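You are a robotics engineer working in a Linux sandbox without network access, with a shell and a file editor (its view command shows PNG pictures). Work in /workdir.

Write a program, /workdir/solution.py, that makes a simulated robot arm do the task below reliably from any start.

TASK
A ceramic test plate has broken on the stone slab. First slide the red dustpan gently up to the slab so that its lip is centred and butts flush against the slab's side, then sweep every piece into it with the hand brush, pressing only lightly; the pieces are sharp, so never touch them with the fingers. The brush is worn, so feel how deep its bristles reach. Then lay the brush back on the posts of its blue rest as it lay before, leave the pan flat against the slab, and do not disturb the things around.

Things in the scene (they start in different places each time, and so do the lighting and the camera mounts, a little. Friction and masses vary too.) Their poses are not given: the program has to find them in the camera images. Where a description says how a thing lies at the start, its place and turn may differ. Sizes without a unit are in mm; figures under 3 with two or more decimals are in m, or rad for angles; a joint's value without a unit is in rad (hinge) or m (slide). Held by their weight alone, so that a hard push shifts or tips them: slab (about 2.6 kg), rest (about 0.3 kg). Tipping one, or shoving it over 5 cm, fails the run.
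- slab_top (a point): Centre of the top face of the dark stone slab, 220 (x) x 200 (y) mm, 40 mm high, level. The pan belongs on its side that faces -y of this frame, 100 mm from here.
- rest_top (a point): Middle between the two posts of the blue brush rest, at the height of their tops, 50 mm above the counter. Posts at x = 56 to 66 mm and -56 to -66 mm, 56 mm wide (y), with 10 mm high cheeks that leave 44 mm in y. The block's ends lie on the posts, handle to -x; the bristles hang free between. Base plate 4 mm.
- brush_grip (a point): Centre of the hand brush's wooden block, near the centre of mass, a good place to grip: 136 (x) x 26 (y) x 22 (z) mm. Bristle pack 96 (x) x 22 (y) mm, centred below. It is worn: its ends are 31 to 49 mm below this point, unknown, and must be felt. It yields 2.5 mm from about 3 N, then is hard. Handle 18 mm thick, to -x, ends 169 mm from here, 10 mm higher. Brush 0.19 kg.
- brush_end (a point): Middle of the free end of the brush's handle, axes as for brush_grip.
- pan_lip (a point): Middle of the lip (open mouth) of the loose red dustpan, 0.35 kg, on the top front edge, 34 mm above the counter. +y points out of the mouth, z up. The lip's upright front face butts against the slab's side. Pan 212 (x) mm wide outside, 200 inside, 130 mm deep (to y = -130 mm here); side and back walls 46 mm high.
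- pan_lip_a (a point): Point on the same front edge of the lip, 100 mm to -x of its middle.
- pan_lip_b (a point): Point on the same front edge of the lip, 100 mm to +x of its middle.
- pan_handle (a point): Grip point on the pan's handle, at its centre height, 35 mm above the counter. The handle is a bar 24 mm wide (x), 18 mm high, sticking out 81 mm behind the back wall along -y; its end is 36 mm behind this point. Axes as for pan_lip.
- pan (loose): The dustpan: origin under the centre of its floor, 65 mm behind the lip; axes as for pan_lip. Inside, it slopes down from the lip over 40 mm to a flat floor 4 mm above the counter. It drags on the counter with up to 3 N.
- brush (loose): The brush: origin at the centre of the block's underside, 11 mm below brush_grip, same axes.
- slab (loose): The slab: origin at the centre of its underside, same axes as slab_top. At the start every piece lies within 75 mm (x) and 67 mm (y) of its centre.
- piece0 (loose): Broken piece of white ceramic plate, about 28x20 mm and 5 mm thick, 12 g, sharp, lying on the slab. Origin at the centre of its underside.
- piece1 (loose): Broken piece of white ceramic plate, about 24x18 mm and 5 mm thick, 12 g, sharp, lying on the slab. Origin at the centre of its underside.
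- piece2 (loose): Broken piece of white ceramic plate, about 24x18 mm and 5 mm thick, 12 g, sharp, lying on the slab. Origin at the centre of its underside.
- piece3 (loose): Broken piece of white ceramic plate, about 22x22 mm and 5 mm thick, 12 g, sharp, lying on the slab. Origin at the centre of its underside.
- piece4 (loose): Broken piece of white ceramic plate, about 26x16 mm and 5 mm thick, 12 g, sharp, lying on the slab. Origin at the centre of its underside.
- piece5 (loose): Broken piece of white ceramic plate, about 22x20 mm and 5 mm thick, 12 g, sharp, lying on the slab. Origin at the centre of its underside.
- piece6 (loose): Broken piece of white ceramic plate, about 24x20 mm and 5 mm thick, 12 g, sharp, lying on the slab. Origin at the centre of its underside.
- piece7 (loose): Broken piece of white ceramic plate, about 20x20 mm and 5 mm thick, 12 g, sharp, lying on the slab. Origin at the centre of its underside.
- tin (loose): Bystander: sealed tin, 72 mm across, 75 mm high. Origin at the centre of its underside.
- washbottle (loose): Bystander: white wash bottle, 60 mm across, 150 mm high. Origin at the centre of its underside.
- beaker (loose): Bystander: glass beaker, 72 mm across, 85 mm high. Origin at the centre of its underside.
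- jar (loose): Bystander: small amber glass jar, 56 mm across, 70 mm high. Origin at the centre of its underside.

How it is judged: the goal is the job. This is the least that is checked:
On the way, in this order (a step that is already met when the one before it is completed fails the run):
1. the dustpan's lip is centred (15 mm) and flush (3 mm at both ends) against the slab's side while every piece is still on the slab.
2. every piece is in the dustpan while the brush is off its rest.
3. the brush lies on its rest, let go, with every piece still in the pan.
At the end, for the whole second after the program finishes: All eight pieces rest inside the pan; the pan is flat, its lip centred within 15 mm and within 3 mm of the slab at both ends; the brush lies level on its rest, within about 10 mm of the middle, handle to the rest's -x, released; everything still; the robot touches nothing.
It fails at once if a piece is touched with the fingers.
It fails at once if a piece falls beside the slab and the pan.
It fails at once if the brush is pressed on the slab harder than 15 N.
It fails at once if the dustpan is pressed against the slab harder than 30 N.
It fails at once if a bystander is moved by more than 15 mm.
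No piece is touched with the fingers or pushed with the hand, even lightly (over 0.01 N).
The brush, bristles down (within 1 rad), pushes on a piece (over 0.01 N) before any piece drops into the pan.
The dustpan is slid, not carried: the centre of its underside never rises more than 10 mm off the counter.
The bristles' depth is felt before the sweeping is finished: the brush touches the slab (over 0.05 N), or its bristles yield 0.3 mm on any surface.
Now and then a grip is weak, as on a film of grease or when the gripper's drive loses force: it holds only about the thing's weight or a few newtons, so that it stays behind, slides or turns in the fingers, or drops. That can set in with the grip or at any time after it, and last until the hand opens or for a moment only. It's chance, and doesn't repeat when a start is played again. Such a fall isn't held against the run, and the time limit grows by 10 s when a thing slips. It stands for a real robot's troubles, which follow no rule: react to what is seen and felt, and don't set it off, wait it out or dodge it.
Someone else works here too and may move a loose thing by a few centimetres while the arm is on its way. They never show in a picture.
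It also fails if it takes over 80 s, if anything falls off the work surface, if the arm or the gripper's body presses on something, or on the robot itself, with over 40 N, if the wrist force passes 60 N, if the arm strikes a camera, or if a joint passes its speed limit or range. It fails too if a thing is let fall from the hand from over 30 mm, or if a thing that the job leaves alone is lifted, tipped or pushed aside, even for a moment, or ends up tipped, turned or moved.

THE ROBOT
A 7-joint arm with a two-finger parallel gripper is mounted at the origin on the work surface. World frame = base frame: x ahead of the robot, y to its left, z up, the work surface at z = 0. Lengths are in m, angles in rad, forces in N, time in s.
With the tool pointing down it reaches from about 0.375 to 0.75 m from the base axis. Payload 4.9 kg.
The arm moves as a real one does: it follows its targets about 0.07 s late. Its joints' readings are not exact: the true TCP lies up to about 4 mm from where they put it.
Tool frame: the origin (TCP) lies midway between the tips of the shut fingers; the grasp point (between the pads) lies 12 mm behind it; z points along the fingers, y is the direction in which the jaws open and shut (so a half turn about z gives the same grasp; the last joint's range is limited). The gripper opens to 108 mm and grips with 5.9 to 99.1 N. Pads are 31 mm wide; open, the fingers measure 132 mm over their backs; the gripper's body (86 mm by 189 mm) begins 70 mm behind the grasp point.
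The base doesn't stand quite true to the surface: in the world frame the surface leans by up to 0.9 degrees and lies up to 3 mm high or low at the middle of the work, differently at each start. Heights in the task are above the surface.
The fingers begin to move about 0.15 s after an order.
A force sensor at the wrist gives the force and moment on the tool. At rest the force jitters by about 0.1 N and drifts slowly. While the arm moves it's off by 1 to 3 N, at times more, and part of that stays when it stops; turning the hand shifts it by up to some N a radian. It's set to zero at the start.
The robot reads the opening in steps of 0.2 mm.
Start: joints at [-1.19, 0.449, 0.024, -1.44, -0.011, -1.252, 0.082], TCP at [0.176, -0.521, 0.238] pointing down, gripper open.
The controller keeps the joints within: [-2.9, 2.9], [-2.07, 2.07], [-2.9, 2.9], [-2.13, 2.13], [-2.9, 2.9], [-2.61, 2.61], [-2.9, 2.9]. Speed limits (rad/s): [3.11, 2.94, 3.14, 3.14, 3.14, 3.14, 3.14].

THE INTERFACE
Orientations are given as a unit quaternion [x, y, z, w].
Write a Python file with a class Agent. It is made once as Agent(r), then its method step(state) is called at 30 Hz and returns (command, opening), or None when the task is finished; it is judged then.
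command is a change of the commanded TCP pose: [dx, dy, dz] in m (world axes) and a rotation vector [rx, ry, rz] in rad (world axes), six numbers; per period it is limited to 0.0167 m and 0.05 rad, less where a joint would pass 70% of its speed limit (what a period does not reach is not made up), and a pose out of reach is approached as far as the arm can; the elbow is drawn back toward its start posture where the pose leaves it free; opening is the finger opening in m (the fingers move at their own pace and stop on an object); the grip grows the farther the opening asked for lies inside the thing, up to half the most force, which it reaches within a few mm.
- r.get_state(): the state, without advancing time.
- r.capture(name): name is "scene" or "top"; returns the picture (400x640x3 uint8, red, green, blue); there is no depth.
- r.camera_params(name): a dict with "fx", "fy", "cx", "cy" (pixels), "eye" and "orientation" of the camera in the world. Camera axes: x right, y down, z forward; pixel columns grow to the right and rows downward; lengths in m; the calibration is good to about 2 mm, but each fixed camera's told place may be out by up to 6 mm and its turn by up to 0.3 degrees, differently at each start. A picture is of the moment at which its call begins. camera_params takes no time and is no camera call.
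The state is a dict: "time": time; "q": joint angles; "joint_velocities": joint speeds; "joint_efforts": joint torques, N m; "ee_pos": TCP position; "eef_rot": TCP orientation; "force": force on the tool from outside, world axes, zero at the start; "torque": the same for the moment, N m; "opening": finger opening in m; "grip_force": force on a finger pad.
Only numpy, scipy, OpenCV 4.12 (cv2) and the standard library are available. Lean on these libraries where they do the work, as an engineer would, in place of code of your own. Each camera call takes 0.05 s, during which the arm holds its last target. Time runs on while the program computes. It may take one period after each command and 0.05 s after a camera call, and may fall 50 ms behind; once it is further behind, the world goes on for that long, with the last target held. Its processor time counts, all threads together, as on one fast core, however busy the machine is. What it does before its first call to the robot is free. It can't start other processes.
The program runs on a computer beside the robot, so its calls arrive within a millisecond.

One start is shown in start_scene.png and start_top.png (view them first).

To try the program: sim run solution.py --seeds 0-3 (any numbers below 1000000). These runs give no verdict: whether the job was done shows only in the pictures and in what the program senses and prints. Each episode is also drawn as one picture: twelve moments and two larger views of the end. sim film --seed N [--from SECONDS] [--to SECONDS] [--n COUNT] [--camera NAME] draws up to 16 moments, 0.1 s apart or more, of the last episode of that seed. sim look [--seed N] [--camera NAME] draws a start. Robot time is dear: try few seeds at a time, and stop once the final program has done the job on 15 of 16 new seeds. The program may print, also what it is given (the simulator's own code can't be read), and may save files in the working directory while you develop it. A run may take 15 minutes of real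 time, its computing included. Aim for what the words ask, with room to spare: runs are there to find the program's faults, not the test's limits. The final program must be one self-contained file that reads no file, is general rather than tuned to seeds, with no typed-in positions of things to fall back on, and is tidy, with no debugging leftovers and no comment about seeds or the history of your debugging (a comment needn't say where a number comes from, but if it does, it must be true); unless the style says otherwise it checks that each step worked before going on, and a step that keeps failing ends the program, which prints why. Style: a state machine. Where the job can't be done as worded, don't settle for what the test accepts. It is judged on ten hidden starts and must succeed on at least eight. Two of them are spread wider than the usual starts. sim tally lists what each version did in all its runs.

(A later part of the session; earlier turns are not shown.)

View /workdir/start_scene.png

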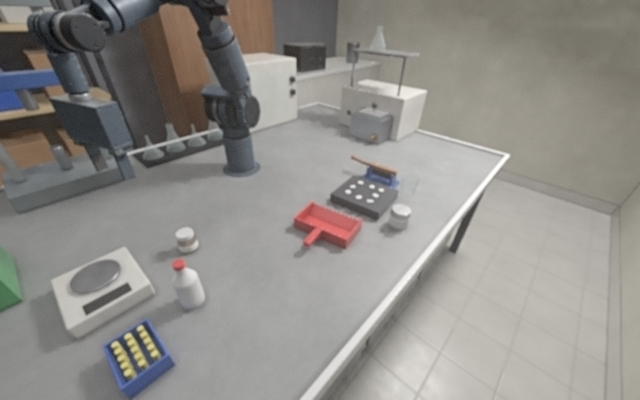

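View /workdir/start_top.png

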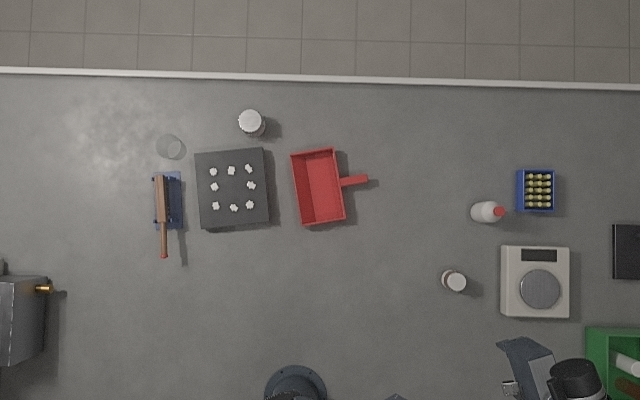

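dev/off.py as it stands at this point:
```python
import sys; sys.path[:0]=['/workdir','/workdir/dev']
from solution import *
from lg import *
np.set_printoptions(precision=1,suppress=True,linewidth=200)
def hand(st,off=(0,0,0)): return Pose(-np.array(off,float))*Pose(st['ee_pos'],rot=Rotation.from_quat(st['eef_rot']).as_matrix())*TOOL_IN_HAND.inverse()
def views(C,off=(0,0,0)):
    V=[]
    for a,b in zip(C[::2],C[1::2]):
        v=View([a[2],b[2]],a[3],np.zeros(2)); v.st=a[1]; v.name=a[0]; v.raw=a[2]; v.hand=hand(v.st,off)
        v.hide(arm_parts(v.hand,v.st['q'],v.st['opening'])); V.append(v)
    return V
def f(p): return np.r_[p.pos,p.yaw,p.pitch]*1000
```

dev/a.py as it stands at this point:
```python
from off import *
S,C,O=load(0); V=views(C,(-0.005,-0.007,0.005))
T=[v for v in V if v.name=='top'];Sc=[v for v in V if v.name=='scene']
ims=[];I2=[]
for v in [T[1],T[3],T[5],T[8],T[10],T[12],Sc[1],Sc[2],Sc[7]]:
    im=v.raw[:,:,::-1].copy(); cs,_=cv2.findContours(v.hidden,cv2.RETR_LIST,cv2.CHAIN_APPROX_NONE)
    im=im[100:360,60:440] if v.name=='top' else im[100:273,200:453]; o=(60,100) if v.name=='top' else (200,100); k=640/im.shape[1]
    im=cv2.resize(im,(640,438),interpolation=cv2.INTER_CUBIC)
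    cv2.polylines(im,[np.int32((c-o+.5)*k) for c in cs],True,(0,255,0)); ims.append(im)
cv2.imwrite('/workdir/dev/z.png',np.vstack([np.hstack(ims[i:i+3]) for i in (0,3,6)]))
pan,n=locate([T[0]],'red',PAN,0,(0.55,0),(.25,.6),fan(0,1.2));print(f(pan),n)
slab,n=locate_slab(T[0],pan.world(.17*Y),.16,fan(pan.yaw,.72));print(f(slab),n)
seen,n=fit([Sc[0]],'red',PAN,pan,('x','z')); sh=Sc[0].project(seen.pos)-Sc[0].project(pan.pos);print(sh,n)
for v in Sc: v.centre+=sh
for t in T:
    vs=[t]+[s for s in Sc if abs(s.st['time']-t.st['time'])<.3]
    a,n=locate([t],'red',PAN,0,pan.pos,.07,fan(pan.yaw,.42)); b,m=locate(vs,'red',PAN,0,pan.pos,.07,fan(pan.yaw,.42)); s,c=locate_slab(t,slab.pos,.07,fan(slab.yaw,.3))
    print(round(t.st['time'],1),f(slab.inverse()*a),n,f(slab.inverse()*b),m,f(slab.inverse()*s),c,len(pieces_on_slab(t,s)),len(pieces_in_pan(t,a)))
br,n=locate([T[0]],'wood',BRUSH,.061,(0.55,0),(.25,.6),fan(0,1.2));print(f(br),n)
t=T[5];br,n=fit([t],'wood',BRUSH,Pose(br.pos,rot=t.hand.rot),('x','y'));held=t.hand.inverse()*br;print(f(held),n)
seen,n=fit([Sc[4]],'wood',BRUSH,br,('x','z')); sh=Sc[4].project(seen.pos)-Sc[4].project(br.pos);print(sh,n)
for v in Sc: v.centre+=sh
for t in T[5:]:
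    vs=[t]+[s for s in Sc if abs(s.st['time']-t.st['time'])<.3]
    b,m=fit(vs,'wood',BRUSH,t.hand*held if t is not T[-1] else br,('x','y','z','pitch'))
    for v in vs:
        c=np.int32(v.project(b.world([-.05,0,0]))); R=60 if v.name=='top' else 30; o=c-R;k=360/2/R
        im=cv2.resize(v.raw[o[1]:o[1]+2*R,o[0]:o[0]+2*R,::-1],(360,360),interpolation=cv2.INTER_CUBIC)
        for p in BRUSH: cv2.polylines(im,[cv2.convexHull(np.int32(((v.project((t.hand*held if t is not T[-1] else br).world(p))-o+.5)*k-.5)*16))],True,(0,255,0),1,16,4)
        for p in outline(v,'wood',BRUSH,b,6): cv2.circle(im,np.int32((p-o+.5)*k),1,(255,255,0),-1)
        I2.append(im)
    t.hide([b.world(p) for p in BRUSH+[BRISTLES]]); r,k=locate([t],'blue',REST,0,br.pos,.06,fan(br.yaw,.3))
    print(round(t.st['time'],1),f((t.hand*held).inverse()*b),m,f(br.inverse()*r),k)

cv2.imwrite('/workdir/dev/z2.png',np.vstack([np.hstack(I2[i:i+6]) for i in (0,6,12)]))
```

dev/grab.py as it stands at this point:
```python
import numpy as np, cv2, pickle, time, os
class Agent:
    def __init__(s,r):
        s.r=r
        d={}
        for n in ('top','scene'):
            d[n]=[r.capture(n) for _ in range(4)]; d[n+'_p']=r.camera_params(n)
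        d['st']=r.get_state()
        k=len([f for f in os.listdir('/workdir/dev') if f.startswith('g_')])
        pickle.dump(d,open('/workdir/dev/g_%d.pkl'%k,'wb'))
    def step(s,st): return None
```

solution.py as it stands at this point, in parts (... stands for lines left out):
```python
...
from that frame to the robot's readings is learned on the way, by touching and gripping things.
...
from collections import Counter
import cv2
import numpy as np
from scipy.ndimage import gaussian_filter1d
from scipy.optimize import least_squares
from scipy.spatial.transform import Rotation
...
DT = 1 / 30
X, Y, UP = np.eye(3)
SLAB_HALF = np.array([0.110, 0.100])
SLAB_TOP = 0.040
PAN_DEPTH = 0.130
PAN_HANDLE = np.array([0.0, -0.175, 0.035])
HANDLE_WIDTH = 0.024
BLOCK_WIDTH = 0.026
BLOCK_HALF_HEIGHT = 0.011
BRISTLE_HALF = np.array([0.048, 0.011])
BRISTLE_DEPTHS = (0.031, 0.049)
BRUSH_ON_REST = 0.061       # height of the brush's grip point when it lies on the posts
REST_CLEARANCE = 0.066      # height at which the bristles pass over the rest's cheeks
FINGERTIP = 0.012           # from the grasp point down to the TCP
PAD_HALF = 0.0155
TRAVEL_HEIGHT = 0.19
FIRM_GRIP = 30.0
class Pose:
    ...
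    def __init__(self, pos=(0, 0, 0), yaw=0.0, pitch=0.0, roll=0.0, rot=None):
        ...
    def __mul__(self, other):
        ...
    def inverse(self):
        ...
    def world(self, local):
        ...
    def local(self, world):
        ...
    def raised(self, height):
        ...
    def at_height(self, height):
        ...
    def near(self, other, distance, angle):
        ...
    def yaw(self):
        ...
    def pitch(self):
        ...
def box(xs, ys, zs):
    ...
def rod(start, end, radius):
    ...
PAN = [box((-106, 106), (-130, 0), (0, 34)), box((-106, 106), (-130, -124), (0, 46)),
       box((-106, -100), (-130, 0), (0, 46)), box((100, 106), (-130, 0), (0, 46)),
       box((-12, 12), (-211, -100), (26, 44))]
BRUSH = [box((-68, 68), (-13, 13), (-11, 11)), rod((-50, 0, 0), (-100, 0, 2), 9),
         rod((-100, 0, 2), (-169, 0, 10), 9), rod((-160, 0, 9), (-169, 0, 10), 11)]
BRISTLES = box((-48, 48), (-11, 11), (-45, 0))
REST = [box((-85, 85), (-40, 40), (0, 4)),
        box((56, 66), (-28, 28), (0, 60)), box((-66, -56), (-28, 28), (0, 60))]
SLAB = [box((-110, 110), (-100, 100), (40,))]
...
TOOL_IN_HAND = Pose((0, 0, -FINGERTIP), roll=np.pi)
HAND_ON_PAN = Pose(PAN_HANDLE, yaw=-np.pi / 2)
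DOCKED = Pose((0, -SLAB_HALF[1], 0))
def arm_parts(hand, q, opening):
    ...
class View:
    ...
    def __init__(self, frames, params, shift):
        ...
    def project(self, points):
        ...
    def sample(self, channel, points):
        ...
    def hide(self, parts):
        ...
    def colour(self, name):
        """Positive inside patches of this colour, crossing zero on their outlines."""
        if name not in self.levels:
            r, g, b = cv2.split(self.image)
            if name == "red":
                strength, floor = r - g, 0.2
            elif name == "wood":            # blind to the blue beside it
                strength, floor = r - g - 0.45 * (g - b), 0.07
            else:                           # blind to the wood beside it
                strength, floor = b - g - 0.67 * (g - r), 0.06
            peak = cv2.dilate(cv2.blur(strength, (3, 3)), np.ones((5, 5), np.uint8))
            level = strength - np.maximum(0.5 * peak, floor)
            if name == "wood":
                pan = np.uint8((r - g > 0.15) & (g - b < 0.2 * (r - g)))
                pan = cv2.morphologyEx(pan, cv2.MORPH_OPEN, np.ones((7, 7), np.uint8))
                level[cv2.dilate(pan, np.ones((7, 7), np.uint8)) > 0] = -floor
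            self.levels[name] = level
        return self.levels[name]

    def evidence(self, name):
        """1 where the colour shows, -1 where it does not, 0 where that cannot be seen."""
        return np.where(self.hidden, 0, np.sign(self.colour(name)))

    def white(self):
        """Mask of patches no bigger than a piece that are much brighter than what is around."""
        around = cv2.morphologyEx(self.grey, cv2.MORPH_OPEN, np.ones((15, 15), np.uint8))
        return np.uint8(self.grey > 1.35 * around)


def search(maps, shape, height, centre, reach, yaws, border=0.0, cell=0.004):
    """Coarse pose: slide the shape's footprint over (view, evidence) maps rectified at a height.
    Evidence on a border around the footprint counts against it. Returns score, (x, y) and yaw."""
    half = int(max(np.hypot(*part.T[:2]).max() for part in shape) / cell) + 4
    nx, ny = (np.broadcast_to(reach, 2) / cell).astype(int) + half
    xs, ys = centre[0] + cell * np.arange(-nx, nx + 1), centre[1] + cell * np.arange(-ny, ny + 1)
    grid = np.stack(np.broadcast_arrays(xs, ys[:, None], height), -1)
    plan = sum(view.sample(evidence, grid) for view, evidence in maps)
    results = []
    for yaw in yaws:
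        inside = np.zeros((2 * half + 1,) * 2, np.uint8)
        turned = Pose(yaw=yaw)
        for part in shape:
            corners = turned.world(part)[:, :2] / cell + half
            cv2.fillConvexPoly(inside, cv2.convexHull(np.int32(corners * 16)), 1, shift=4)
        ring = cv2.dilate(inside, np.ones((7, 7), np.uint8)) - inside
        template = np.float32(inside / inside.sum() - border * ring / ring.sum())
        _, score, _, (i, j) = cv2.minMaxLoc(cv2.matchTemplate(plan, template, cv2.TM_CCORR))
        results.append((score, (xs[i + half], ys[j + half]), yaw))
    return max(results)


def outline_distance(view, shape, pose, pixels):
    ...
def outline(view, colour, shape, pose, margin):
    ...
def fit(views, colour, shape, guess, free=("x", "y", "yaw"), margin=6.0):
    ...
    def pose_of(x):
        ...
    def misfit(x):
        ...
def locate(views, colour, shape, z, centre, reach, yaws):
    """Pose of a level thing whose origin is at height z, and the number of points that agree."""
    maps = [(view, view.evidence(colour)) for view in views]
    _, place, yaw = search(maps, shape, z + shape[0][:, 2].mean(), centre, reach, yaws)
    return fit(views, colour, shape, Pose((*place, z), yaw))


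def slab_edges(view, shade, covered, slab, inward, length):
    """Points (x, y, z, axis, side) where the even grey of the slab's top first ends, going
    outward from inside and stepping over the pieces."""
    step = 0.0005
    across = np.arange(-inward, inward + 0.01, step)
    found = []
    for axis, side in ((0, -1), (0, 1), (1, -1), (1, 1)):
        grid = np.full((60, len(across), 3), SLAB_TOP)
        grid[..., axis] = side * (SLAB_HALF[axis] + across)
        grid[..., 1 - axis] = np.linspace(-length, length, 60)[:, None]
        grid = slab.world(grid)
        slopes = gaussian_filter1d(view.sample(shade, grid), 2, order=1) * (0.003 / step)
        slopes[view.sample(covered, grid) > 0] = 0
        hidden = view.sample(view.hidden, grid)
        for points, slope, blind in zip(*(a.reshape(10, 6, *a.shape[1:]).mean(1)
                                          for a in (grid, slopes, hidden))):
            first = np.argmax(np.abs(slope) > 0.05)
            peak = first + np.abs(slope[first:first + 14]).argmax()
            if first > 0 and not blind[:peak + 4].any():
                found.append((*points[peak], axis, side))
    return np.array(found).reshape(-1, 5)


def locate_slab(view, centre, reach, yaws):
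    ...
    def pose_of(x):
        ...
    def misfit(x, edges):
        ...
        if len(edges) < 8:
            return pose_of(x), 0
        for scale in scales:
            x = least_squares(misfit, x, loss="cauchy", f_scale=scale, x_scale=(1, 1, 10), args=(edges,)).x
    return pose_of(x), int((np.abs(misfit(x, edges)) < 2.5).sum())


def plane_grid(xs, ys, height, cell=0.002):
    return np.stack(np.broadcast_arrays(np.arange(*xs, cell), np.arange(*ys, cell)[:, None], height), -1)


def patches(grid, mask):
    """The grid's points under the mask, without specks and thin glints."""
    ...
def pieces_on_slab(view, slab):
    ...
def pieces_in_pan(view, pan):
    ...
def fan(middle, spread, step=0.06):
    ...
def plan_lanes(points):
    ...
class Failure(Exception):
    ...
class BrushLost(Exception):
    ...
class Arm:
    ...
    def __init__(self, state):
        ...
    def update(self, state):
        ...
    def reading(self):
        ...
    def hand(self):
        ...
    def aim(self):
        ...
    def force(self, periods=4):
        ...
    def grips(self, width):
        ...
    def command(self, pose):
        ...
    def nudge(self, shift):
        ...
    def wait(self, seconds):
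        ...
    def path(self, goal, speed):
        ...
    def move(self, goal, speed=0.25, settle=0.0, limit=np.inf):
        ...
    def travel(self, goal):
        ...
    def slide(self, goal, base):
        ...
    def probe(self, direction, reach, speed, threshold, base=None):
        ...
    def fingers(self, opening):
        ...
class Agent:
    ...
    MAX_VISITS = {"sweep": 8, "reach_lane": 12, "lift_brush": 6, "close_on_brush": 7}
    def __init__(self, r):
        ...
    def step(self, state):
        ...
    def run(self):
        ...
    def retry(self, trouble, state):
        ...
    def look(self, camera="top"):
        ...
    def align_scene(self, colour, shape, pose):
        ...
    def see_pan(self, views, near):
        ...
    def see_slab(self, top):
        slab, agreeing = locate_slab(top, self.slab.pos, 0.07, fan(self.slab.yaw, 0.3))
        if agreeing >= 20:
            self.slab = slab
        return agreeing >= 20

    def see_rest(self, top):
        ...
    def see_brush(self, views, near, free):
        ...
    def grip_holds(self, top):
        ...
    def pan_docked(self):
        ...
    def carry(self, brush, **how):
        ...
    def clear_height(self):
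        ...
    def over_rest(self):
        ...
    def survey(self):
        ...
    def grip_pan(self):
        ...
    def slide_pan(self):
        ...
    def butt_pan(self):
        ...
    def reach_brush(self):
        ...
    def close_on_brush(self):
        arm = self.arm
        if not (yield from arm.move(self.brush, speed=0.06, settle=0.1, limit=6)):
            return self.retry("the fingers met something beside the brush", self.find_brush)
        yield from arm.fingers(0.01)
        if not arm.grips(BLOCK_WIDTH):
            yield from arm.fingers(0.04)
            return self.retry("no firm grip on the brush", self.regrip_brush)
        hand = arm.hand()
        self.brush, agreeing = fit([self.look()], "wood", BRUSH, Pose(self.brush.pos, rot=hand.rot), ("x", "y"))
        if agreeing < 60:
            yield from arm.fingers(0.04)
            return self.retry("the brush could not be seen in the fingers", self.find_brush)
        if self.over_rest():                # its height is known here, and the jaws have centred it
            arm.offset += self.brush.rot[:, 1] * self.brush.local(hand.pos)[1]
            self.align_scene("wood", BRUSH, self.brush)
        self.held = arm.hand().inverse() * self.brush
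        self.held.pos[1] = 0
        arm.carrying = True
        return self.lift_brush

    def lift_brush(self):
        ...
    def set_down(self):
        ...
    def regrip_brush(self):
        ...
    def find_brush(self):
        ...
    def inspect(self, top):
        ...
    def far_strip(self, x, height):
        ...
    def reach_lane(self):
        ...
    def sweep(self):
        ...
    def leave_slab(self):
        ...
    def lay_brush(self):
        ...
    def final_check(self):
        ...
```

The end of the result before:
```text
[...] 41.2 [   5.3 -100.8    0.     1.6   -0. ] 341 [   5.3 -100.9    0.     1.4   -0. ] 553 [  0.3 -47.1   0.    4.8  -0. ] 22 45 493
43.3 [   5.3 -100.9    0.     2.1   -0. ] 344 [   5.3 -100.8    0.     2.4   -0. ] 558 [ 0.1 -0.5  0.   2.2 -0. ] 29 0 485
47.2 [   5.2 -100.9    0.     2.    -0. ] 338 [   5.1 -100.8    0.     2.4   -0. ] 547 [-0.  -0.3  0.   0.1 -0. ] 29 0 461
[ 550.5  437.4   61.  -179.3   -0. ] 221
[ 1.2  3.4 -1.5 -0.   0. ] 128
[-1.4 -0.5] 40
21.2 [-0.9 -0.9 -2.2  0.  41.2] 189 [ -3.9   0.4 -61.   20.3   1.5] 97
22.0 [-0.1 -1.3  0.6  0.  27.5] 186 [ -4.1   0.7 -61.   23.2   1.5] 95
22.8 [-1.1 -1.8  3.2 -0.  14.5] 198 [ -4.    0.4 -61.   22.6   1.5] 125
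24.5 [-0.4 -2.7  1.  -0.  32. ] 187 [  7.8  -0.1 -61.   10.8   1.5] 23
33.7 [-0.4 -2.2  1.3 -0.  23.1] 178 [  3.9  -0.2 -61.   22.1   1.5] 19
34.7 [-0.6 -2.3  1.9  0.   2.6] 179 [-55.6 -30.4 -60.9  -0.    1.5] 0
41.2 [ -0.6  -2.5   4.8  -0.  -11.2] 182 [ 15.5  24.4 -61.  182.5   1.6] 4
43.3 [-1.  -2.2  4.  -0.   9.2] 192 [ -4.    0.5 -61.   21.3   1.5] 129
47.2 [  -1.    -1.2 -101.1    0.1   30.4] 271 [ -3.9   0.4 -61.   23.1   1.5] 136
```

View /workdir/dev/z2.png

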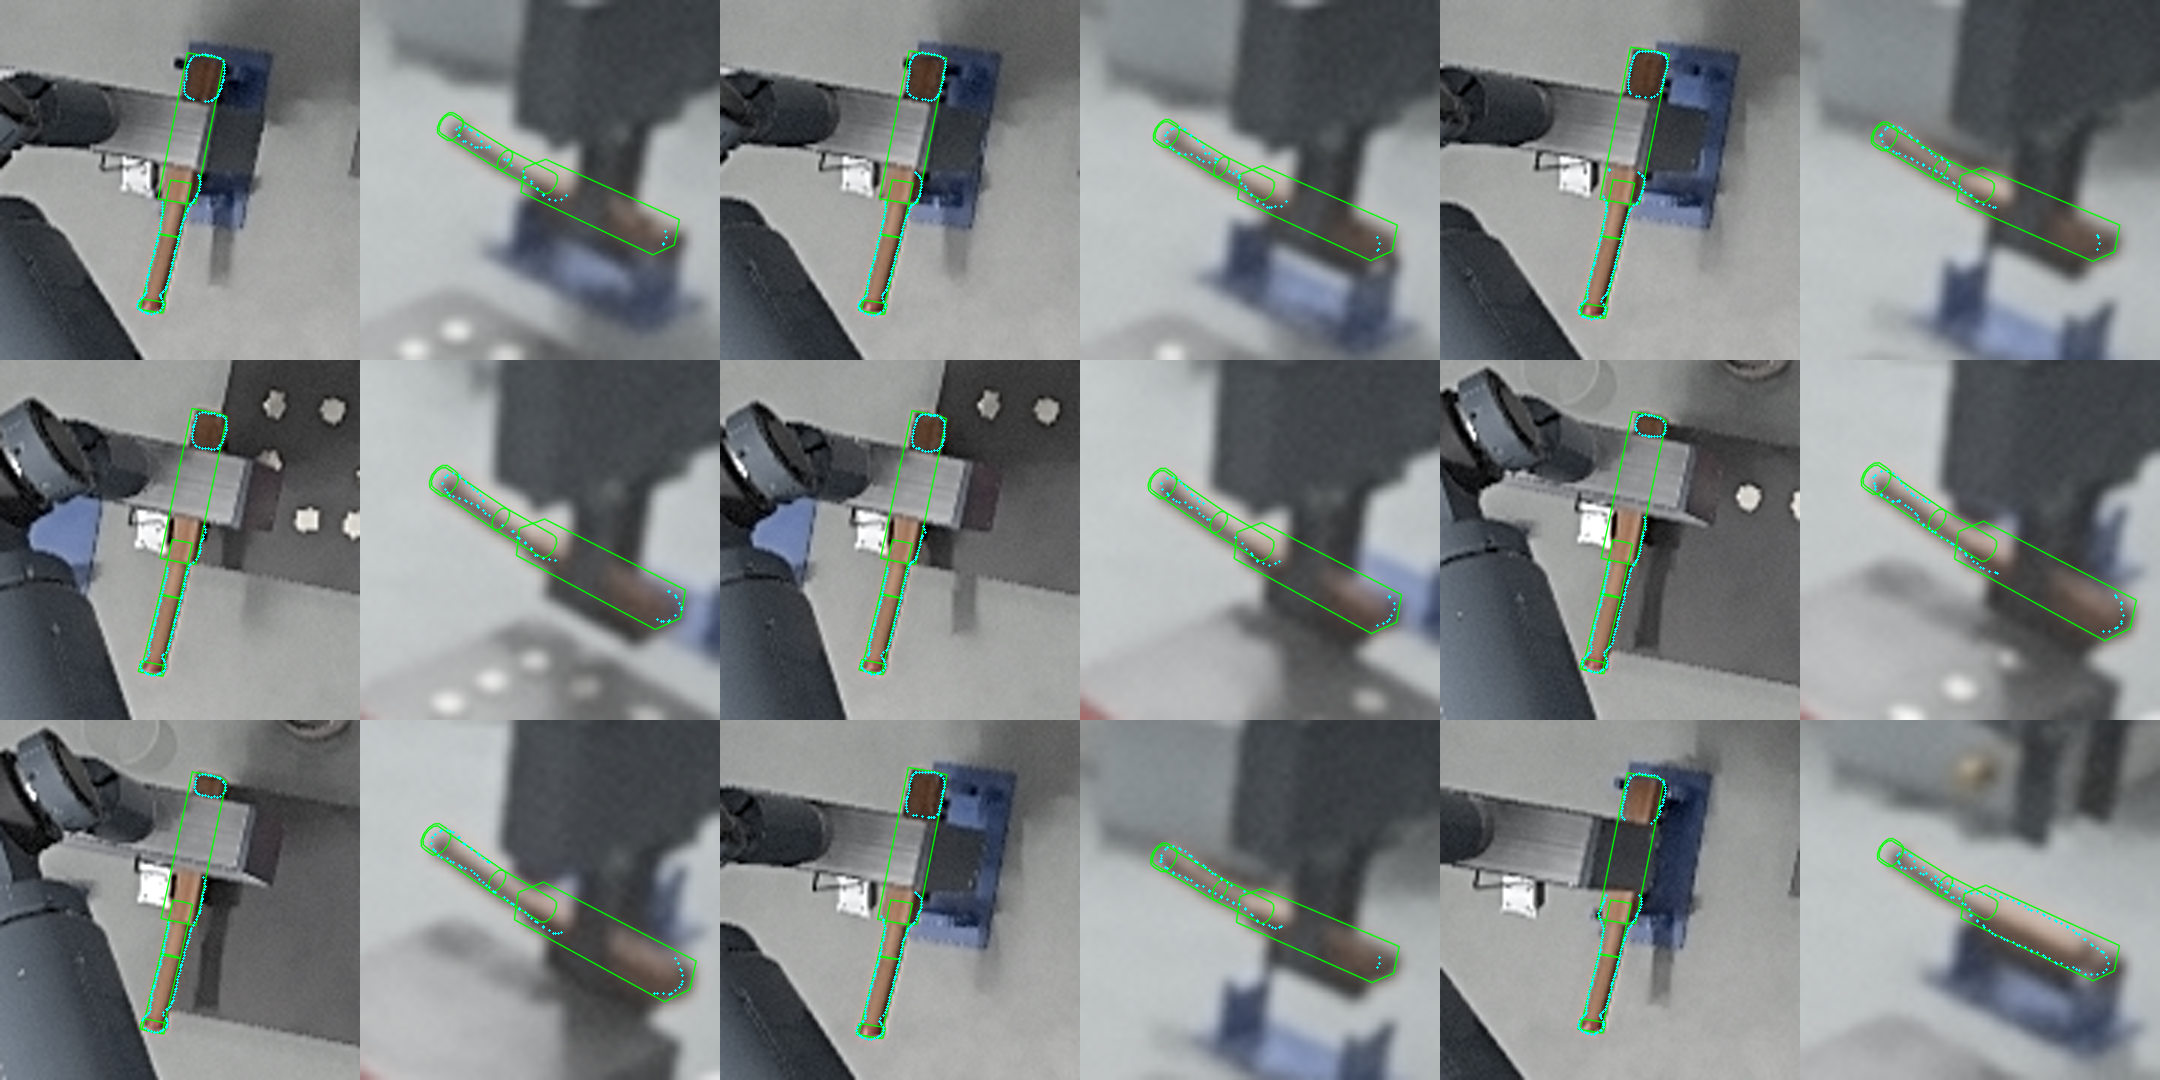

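```bash
cd /workdir; python3 - <<'E'
s=open('solution.py').read()
a=s.index("def slab_edges"); b=s.index("def plane_grid")
s=s[:a]+'''def slab_edges(view, pieces, blind, slab, inward, length):
    """Points (x, y, z, axis, side) where the even grey of the slab's top first ends, going
    outward from inside, stepping over the pieces and giving up where the view is blind."""
    step = 0.0005
    across = np.arange(-inward, inward + 0.01, step)
    found = []
    for axis, side in ((0, -1), (0, 1), (1, -1), (1, 1)):
        grid = np.full((60, len(across), 3), SLAB_TOP)
        grid[..., axis] = side * (SLAB_HALF[axis] + across)
        grid[..., 1 - axis] = np.linspace(-length, length, 60)[:, None]
        grid = slab.world(grid)
        slopes = gaussian_filter1d(np.log(view.sample(view.grey, grid) + 1e-3), 2, order=1) * 0.003 / step
        slopes[view.sample(pieces, grid) > 0] = 0
        for points, slope, unseen in zip(*(a.reshape(10, 6, *a.shape[1:]).mean(1)
                                           for a in (grid, slopes, view.sample(blind, grid)))):
            first = np.argmax(np.abs(slope) > 0.05)
            peak = first + np.abs(slope[first:first + 14]).argmax()
            if first > 0 and not unseen[:peak + 4].any():
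                found.append((*points[peak], axis, side))
    return np.array(found).reshape(-1, 5)


def fit_slab(view, guess, passes=((0.045, 0.06, (8, 2)), (0.012, 0.09, (2, 0.7)))):
    """Refine the slab's pose on its edges; also returns how many edge points (of 40) agree."""
    around = cv2.morphologyEx(view.grey, cv2.MORPH_OPEN, np.ones((15, 15), np.uint8))
    white = cv2.morphologyEx(np.uint8(view.grey > 1.4 * around), cv2.MORPH_OPEN, np.ones((3, 3), np.uint8))
    _, labels, stats, _ = cv2.connectedComponentsWithStats(white)
    pieces = cv2.dilate(np.uint8(stats[:, 2:4].max(1) <= 30)[labels], np.ones((9, 9), np.uint8))
    blind = view.hidden | cv2.dilate(np.uint8(view.colour("red") > 0), np.ones((3, 3), np.uint8))

    def pose_of(x):
        return Pose((x[0], x[1], 0), x[2])

    def misfit(x, edges):                   # x[3] takes up the error in the apparent size
        axis, side = edges[:, 3].astype(int), edges[:, 4]
        out = side * pose_of(x).local(edges[:, :3])[np.arange(len(axis)), axis]
        return 1000 * np.r_[out - SLAB_HALF[axis] - x[3], np.full(4, x[3])]

    x = np.array([*guess.pos[:2], guess.yaw, 0])
    for inward, length, scales in passes:
        edges = slab_edges(view, pieces, blind, pose_of(x), inward, length)
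        if len(edges) < 8:
            return guess, 0
        for scale in scales:
            x = least_squares(misfit, x, loss="cauchy", f_scale=scale, x_scale=(1, 1, 10, 1), args=(edges,),
                              bounds=([-np.inf] * 3 + [-0.0015], [np.inf] * 3 + [0.0015])).x
    agrees = np.abs(misfit(x, edges)[:-4]) < 2.5
    per_axis = np.bincount(edges[agrees, 3].astype(int), minlength=2)
    return pose_of(x), int(agrees.sum()) if per_axis.min() >= 5 else 0


def locate_slab(view, centre, reach, yaws):
    """The slab's shadow can be as dark as the slab, so the dark patch only gives a start."""
    dark = -np.log(cv2.morphologyEx(view.grey, cv2.MORPH_OPEN, np.ones((13, 13), np.uint8)))
    dark[view.hidden > 0] = 0.2
    dark[(view.colour("red") > 0) | (view.colour("blue") > 0)] = 0
    _, place, yaw = search([(view, dark)], SLAB, SLAB_TOP, centre, reach, yaws, border=1.0)
    return fit_slab(view, Pose((*place, 0), yaw))


'''+s[b:]
a=s.index("    def white(self)"); b=s.index("def search(")
s=s[:a].rstrip()+"\n\n\n"+s[b:]
s=s.replace("0.45 * (g - b), 0.07","0.45 * (g - b), 0.035")
s=s.replace('''        slab, agreeing = locate_slab(top, self.slab.pos, 0.07, fan(self.slab.yaw, 0.3))
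        if agreeing >= 20:
            self.slab = slab
        return agreeing >= 20
''','''        slab, agreeing = fit_slab(top, self.slab)
        if agreeing < 24:
            again = locate_slab(top, self.slab.pos, 0.07, fan(self.slab.yaw, 0.3))
            if again[1] > agreeing + 3:
                slab, agreeing = again
        if agreeing >= 17:
            self.slab = slab
        return agreeing >= 17
''')
open('solution.py','w').write(s)
s=open('dev/a.py').read()
s=s.replace("; s,c=locate_slab","; s2,c2=fit_slab(t,slab); s,c=locate_slab").replace("f(slab.inverse()*s),c,","f(slab.inverse()*s),c,f(slab.inverse()*s2),c2,").replace("f(slab.inverse()*a),n,","")
open('dev/a.py','w').write(s)
E
cat > dev/b.py <<'E'
from off import *
for k in range(12):
    d=pickle.load(open('/workdir/dev/g_%d.pkl'%k,'rb'));o=[]
    for fr in (slice(0,2),slice(2,4)):
        t=View(d['top'][fr],d['top_p'],0);s=View(d['scene'][fr],d['scene_p'],0)
        for v in (t,s): v.hide(arm_parts(hand(d['st']),d['st']['q'],0.108))
        R=((0.55,0),(.25,.6),fan(0,1.2))
        pan,n=locate([t],'red',PAN,0,*R);br,nb=locate([t],'wood',BRUSH,.061,*R);slab,c=locate_slab(t,pan.world(.17*Y),.16,fan(pan.yaw,.72))
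        seen,m=fit([s],'red',PAN,pan,('x','z')); sh=s.project(seen.pos)-s.project(pan.pos);s.centre+=sh
        seen,m2=fit([s],'wood',BRUSH,br,('x','z')); sh2=s.project(seen.pos)-s.project(br.pos);s.centre+=sh2
        b2,m3=fit([t,s],'wood',BRUSH,br,('x','y','z','pitch'))
        o.append(f(slab))
    print(k,f(slab),c,(o[1]-o[0])[[0,1,3]],n,nb,len(pieces_on_slab(t,slab)),np.array(plan_lanes(pieces_on_slab(t,slab)))*1000,sh,m,sh2,m2,f(br.inverse()*b2),m3)
E
cd dev; export OMP_NUM_THREADS=1; python3 a.py; python3 b.py
```

View /workdir/dev/z2.png

```text
[575.8  26.9   0.  -83.   -0. ] 310
[ 595.5  181.1    0.  -196.2    0. ] 33
[-1.1 -3.8] 200
0.1 [  10.3 -155.1    0.   115.4   -0. ] 517 [ 0.6 -0.6  0.  -0.9 -0. ] 30 [-0.2  0.1  0.  -0.5 -0. ] 30 765 0
3.7 [  10.3 -154.5    0.   118.9   -0. ] 259 [-0.6  0.5  0.  -2.4 -0. ] 31 [-0.5  0.5  0.  -3.2 -0. ] 31 750 0
6.2 [  16.1 -153.     0.   128.2   -0. ] 241 [-0.5  0.4  0.  -2.6 -0. ] 30 [-0.5  0.4  0.  -3.6 -0. ] 29 753 0
7.7 [   4.4 -104.     0.     4.8   -0. ] 164 [ 0.  -0.3  0.  -0.7 -0. ] 28 [-0.1  0.   0.  -2.3 -0. ] 28 726 0
16.6 [   4.8 -100.5    0.     0.4   -0. ] 549 [ 0.1 -0.2  0.  -0.1 -0. ] 30 [ 0.1 -0.2  0.  -0.1 -0. ] 30 754 0
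21.2 [   5.1 -100.4    0.    -0.2   -0. ] 548 [ 0.2 -0.2  0.  -0.8 -0. ] 30 [ 0.1 -0.3  0.  -0.3 -0. ] 30 764 0
22.0 [   5.  -100.4    0.    -0.1   -0. ] 552 [ 0.1 -0.1  0.   0.  -0. ] 30 [ 0.1 -0.2  0.  -0.  -0. ] 30 770 0
22.8 [   4.9 -100.4    0.     0.5   -0. ] 553 [ 0.1 -0.2  0.  -0.9 -0. ] 30 [ 0.1 -0.2  0.  -0.9 -0. ] 30 743 0
24.5 [   4.7 -100.5    0.     0.2   -0. ] 544 [-0.2 -0.7  0.   1.4 -0. ] 0 [-0.2 -0.7  0.   1.4 -0. ] 0 583 0
33.7 [   4.8 -100.5    0.     0.    -0. ] 544 [-0.2 -0.4  0.   1.1 -0. ] 0 [-0.2 -0.4  0.   1.1 -0. ] 0 295 307
34.7 [   5.  -100.5    0.    -0.9   -0. ] 551 [  0.1 -42.2   0.    5.4  -0. ] 0 [  0.1 -42.2   0.    5.4  -0. ] 0 208 299
41.2 [   4.9 -100.5    0.    -0.8   -0. ] 553 [  0.  -41.9   0.    5.7  -0. ] 20 [  0.  -41.9   0.    5.7  -0. ] 20 0 493
43.3 [   5.  -100.4    0.     0.2   -0. ] 558 [ 0.2 -0.2  0.   0.9 -0. ] 30 [ 0.2 -0.2  0.   0.9 -0. ] 30 0 485
47.2 [   4.8 -100.4    0.     0.2   -0. ] 547 [ 0.  -0.1  0.  -1.  -0. ] 29 [ 0.  -0.1  0.  -1.  -0. ] 29 0 461
[ 550.5  437.3   61.  -180.2   -0. ] 223
[ 1.6  3.3 -1.5 -0.   0. ] 134
[-0.9 -0.1] 56
21.2 [-1.6 -0.3 -2.6 -0.  33.6] 201 [ -4.4   0.5 -61.   20.3   1.5] 97
22.0 [ 0.   0.5 -5.   0.  37.7] 217 [ -4.5   0.9 -61.   23.3   1.5] 93
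22.8 [-1.1 -2.9  3.6  0.  34.5] 204 [ -4.4   0.5 -61.   22.6   1.5] 125
24.5 [-0.4 -2.1 -0.8  0.  30. ] 208 [-12.6  -0.2 -61.   10.8   1.5] 23
33.7 [-0.2 -2.   1.7 -0.   9.4] 189 [  3.9  -0.1 -61.   22.    1.5] 19
34.7 [-0.7 -1.7 -0.3  0.  -2.7] 188 [ -4.   -0.7 -61.   -0.    1.5] 0
41.2 [-0.4 -1.6 -1.1 -0.  13.2] 190 [ 15.1  24.5 -61.  182.6   1.6] 4
43.3 [-1.  -3.5  4.  -0.  37. ] 206 [ -4.4   0.6 -61.   21.4   1.5] 128
47.2 [  -1.2   -1.1 -101.6    0.1   34.2] 283 [ -4.4   0.5 -61.   23.3   1.5] 135
0 [542.3 221.4   0.  172.6  -0. ] 32 [ 0.1 -0.1 -0.2] 319 211 781 [-26.  32.] [-0.2  1.6] 209 [-0.3 -0.9] 131 [-0.1 -0.  -0.4  0.   7.6] 341
1 [ 595.4  181.3    0.  -196.8    0. ] 32 [-0.1  0.2 -0.5] 310 225 745 [-22.  36.] [-1.1 -3.8] 201 [-0.6  0.3] 127 [ 0.  -0.1  0.  -0.   4.1] 351
2 [ 544.1  185.     0.  -164.8    0. ] 40 [ 0.1 -0.   1.9] 371 226 749 [-30.  34.] [-0.4 -1.6] 199 [-1.1 -0.1] 133 [-0.1 -0.1 -0.1 -0.   6.4] 359
3 [564.1 219.2   0.  -90.6   0. ] 37 [-0.   0.   0.5] 354 212 739 [-30.  32.] [-0.3 -0.1] 196 [-1.  -0.9] 127 [ 0.1 -0.1 -0.2  0.   6.9] 344
4 [610.1 182.5   0.   31.6  -0. ] 36 [ 0.1  0.  -2.9] 317 234 710 [-22.  32.] [ 1.  -0.3] 222 [-1.7  0.3] 141 [-0.1 -0.   0.2  0.  -3.6] 370
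5 [ 575.1  -12.3    0.  -172.6    0. ] 38 [-0.   0.1  0. ] 359 202 770 [-28.  28.] [ 0.6 -2.7] 255 [-2.2  0.7] 134 [-0.1 -0.  -0.1  0.   4.1] 328
6 [560.1 164.9   0.  -50.1   0. ] 39 [ 0.  -0.1 -0.4] 314 210 770 [-30.  32.] [ 1.2 -2.1] 220 [-1.4  0.6] 136 [ 0.1 -0.  -0.  -0.   3.1] 345
7 [549.4  48.8   0.  113.7  -0. ] 40 [ 0.  -0.   0.6] 296 225 785 [-26.  28.] [0.9 1.1] 261 [-0.6  0.4] 124 [ 0.  -0.   0.  -0.   0.1] 349
8 [ 599.1   64.4    0.  -112.2    0. ] 32 [ 0.  -0.2 -4. ] 298 205 752 [-32.  30.] [ 1.3 -1.6] 256 [-0.5 -0.4] 145 [-0.   0.  -0.1  0.   0.9] 349
9 [592.8  96.8   0.  105.6  -0. ] 29 [-0.2  0.  -0.4] 360 211 801 [-30.  32.] [-2.1 -2.3] 193 [0.  1.2] 127 [-0.2 -0.1 -0.2  0.   9. ] 342
10 [ 539.    19.4    0.  -148.5    0. ] 37 [ 0.2 -0.3 -1.9] 291 227 758 [-28.  30.] [ 1.9 -2.3] 204 [-1.8  0.5] 136 [-0.2 -0.   0.1  0.   0.1] 362
11 [ 594.4   14.6    0.  -186.8    0. ] 40 [ 0.1 -0.1 -0.5] 359 196 823 [-32.  34.] [0.3 0.6] 243 [-1.1  0.9] 134 [ 0.1 -0.  -0.2  0.  12.7] 339
```

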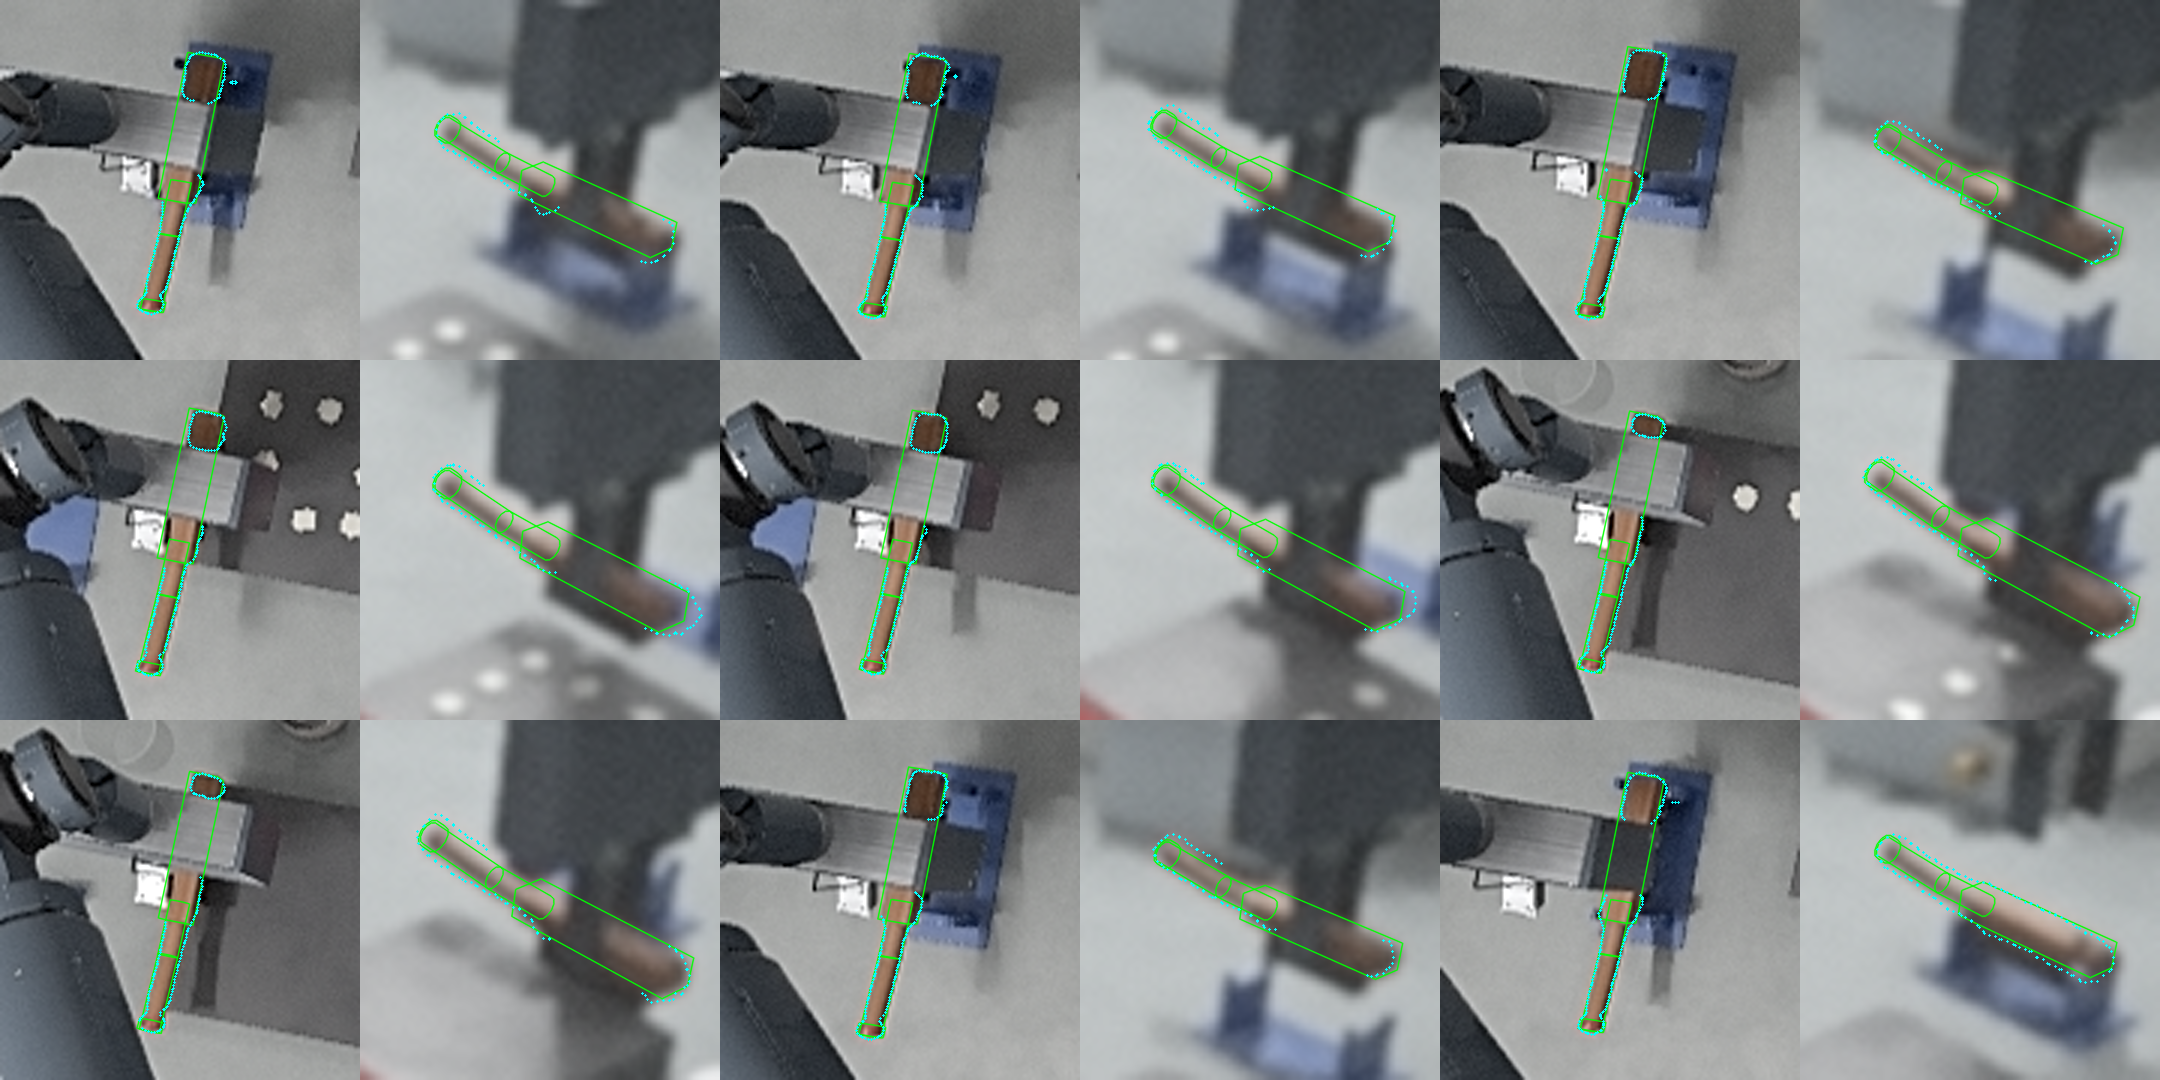

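```bash
cd /workdir; python3 - <<'E'
s=open('solution.py').read()
s=s.replace('''        if agreeing >= 17:
            self.slab = slab
        return agreeing >= 17
''','''        seen = agreeing >= (15 if slab.near(self.slab, 0.006, 0.04) else 24)
        if seen:
            self.slab = slab
        return seen
''').replace('''Pose(self.brush.pos, rot=hand.rot), ("x", "y"))''','''Pose(self.brush.pos, hand.yaw))''')
open('solution.py','w').write(s)
s=open('dev/a.py').read()
s=s.replace("Pose(br.pos,rot=t.hand.rot),('x','y'))","Pose(br.pos,t.hand.yaw))").replace("    for v in vs:\n","    b3,_=fit(vs,'wood',BRUSH,t.hand*held if t is not T[-1] else br,('x','y','z','yaw','pitch'));b4,_=fit(vs,'wood',BRUSH,t.hand*held if t is not T[-1] else br,('x','z','pitch'))\n    for v in vs:\n").replace("m,f(br.inverse()*r),k","m,f((t.hand*held).inverse()*b3),f((t.hand*held).inverse()*b4)")
open('dev/a.py','w').write(s)
E
cd dev; python3 a.py | tail -12
```

```text
[ 550.5  437.3   61.  -180.2   -0. ] 223
[  1.    1.7  -1.5 -15.2   1.5] 146
[-0.8  0.1] 58
21.2 [-0.  -0.3  0.8 -0.  -0.2] 202 [ 0.1 -0.5  1.1 -2.8 -5.3] [-0.1 -0.   0.1 -0.   0.2]
22.0 [ 0.4  0.1 -0.4  0.   2.7] 224 [  0.9  -0.9   1.6  -8.5 -14.7] [ 0.5 -0.  -0.2 -0.   2.5]
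22.8 [-0.1 -1.6  4.2 -0.  -3.5] 219 [  0.1  -2.8   6.8 -14.1 -31.7] [-0.5  0.   0.6 -0.  -1.4]
24.5 [ 0.3 -1.8  1.7 -0.  -1.7] 215 [ 0.3 -1.6  1.2  3.9  7.9] [ 0.1  0.  -4.  -0.   2.1]
33.7 [ 0.8 -1.9  2.9 -0.  -8. ] 204 [  0.9  -2.2   3.2  -4.2 -13.9] [  0.3   0.   -2.1  -0.  -11.3]
34.7 [ -0.1  -2.    1.6   0.  -13.3] 189 [-0.2 -0.8  0.8 10.2 -7.2] [ -0.1  -0.   -1.2   0.  -30.7]
41.2 [ 0.2 -2.1  1.1 -0.   1.4] 186 [ 0.1  0.  -0.5 18.  14.4] [ -0.    0.   -1.6  -0.  -13.3]
43.3 [ 0.  -2.7  5.9 -0.  -1.4] 218 [  0.2  -3.6   7.6 -14.6 -30.4] [-0.4  0.  -0.6 -0.   4. ]
47.2 [  -0.3   -0.1 -100.8    0.1    3.5] 297 [  -0.3    0.2 -100.9    8.9   20.2] [  -0.2   -0.  -100.8    0.1    3.1]
```

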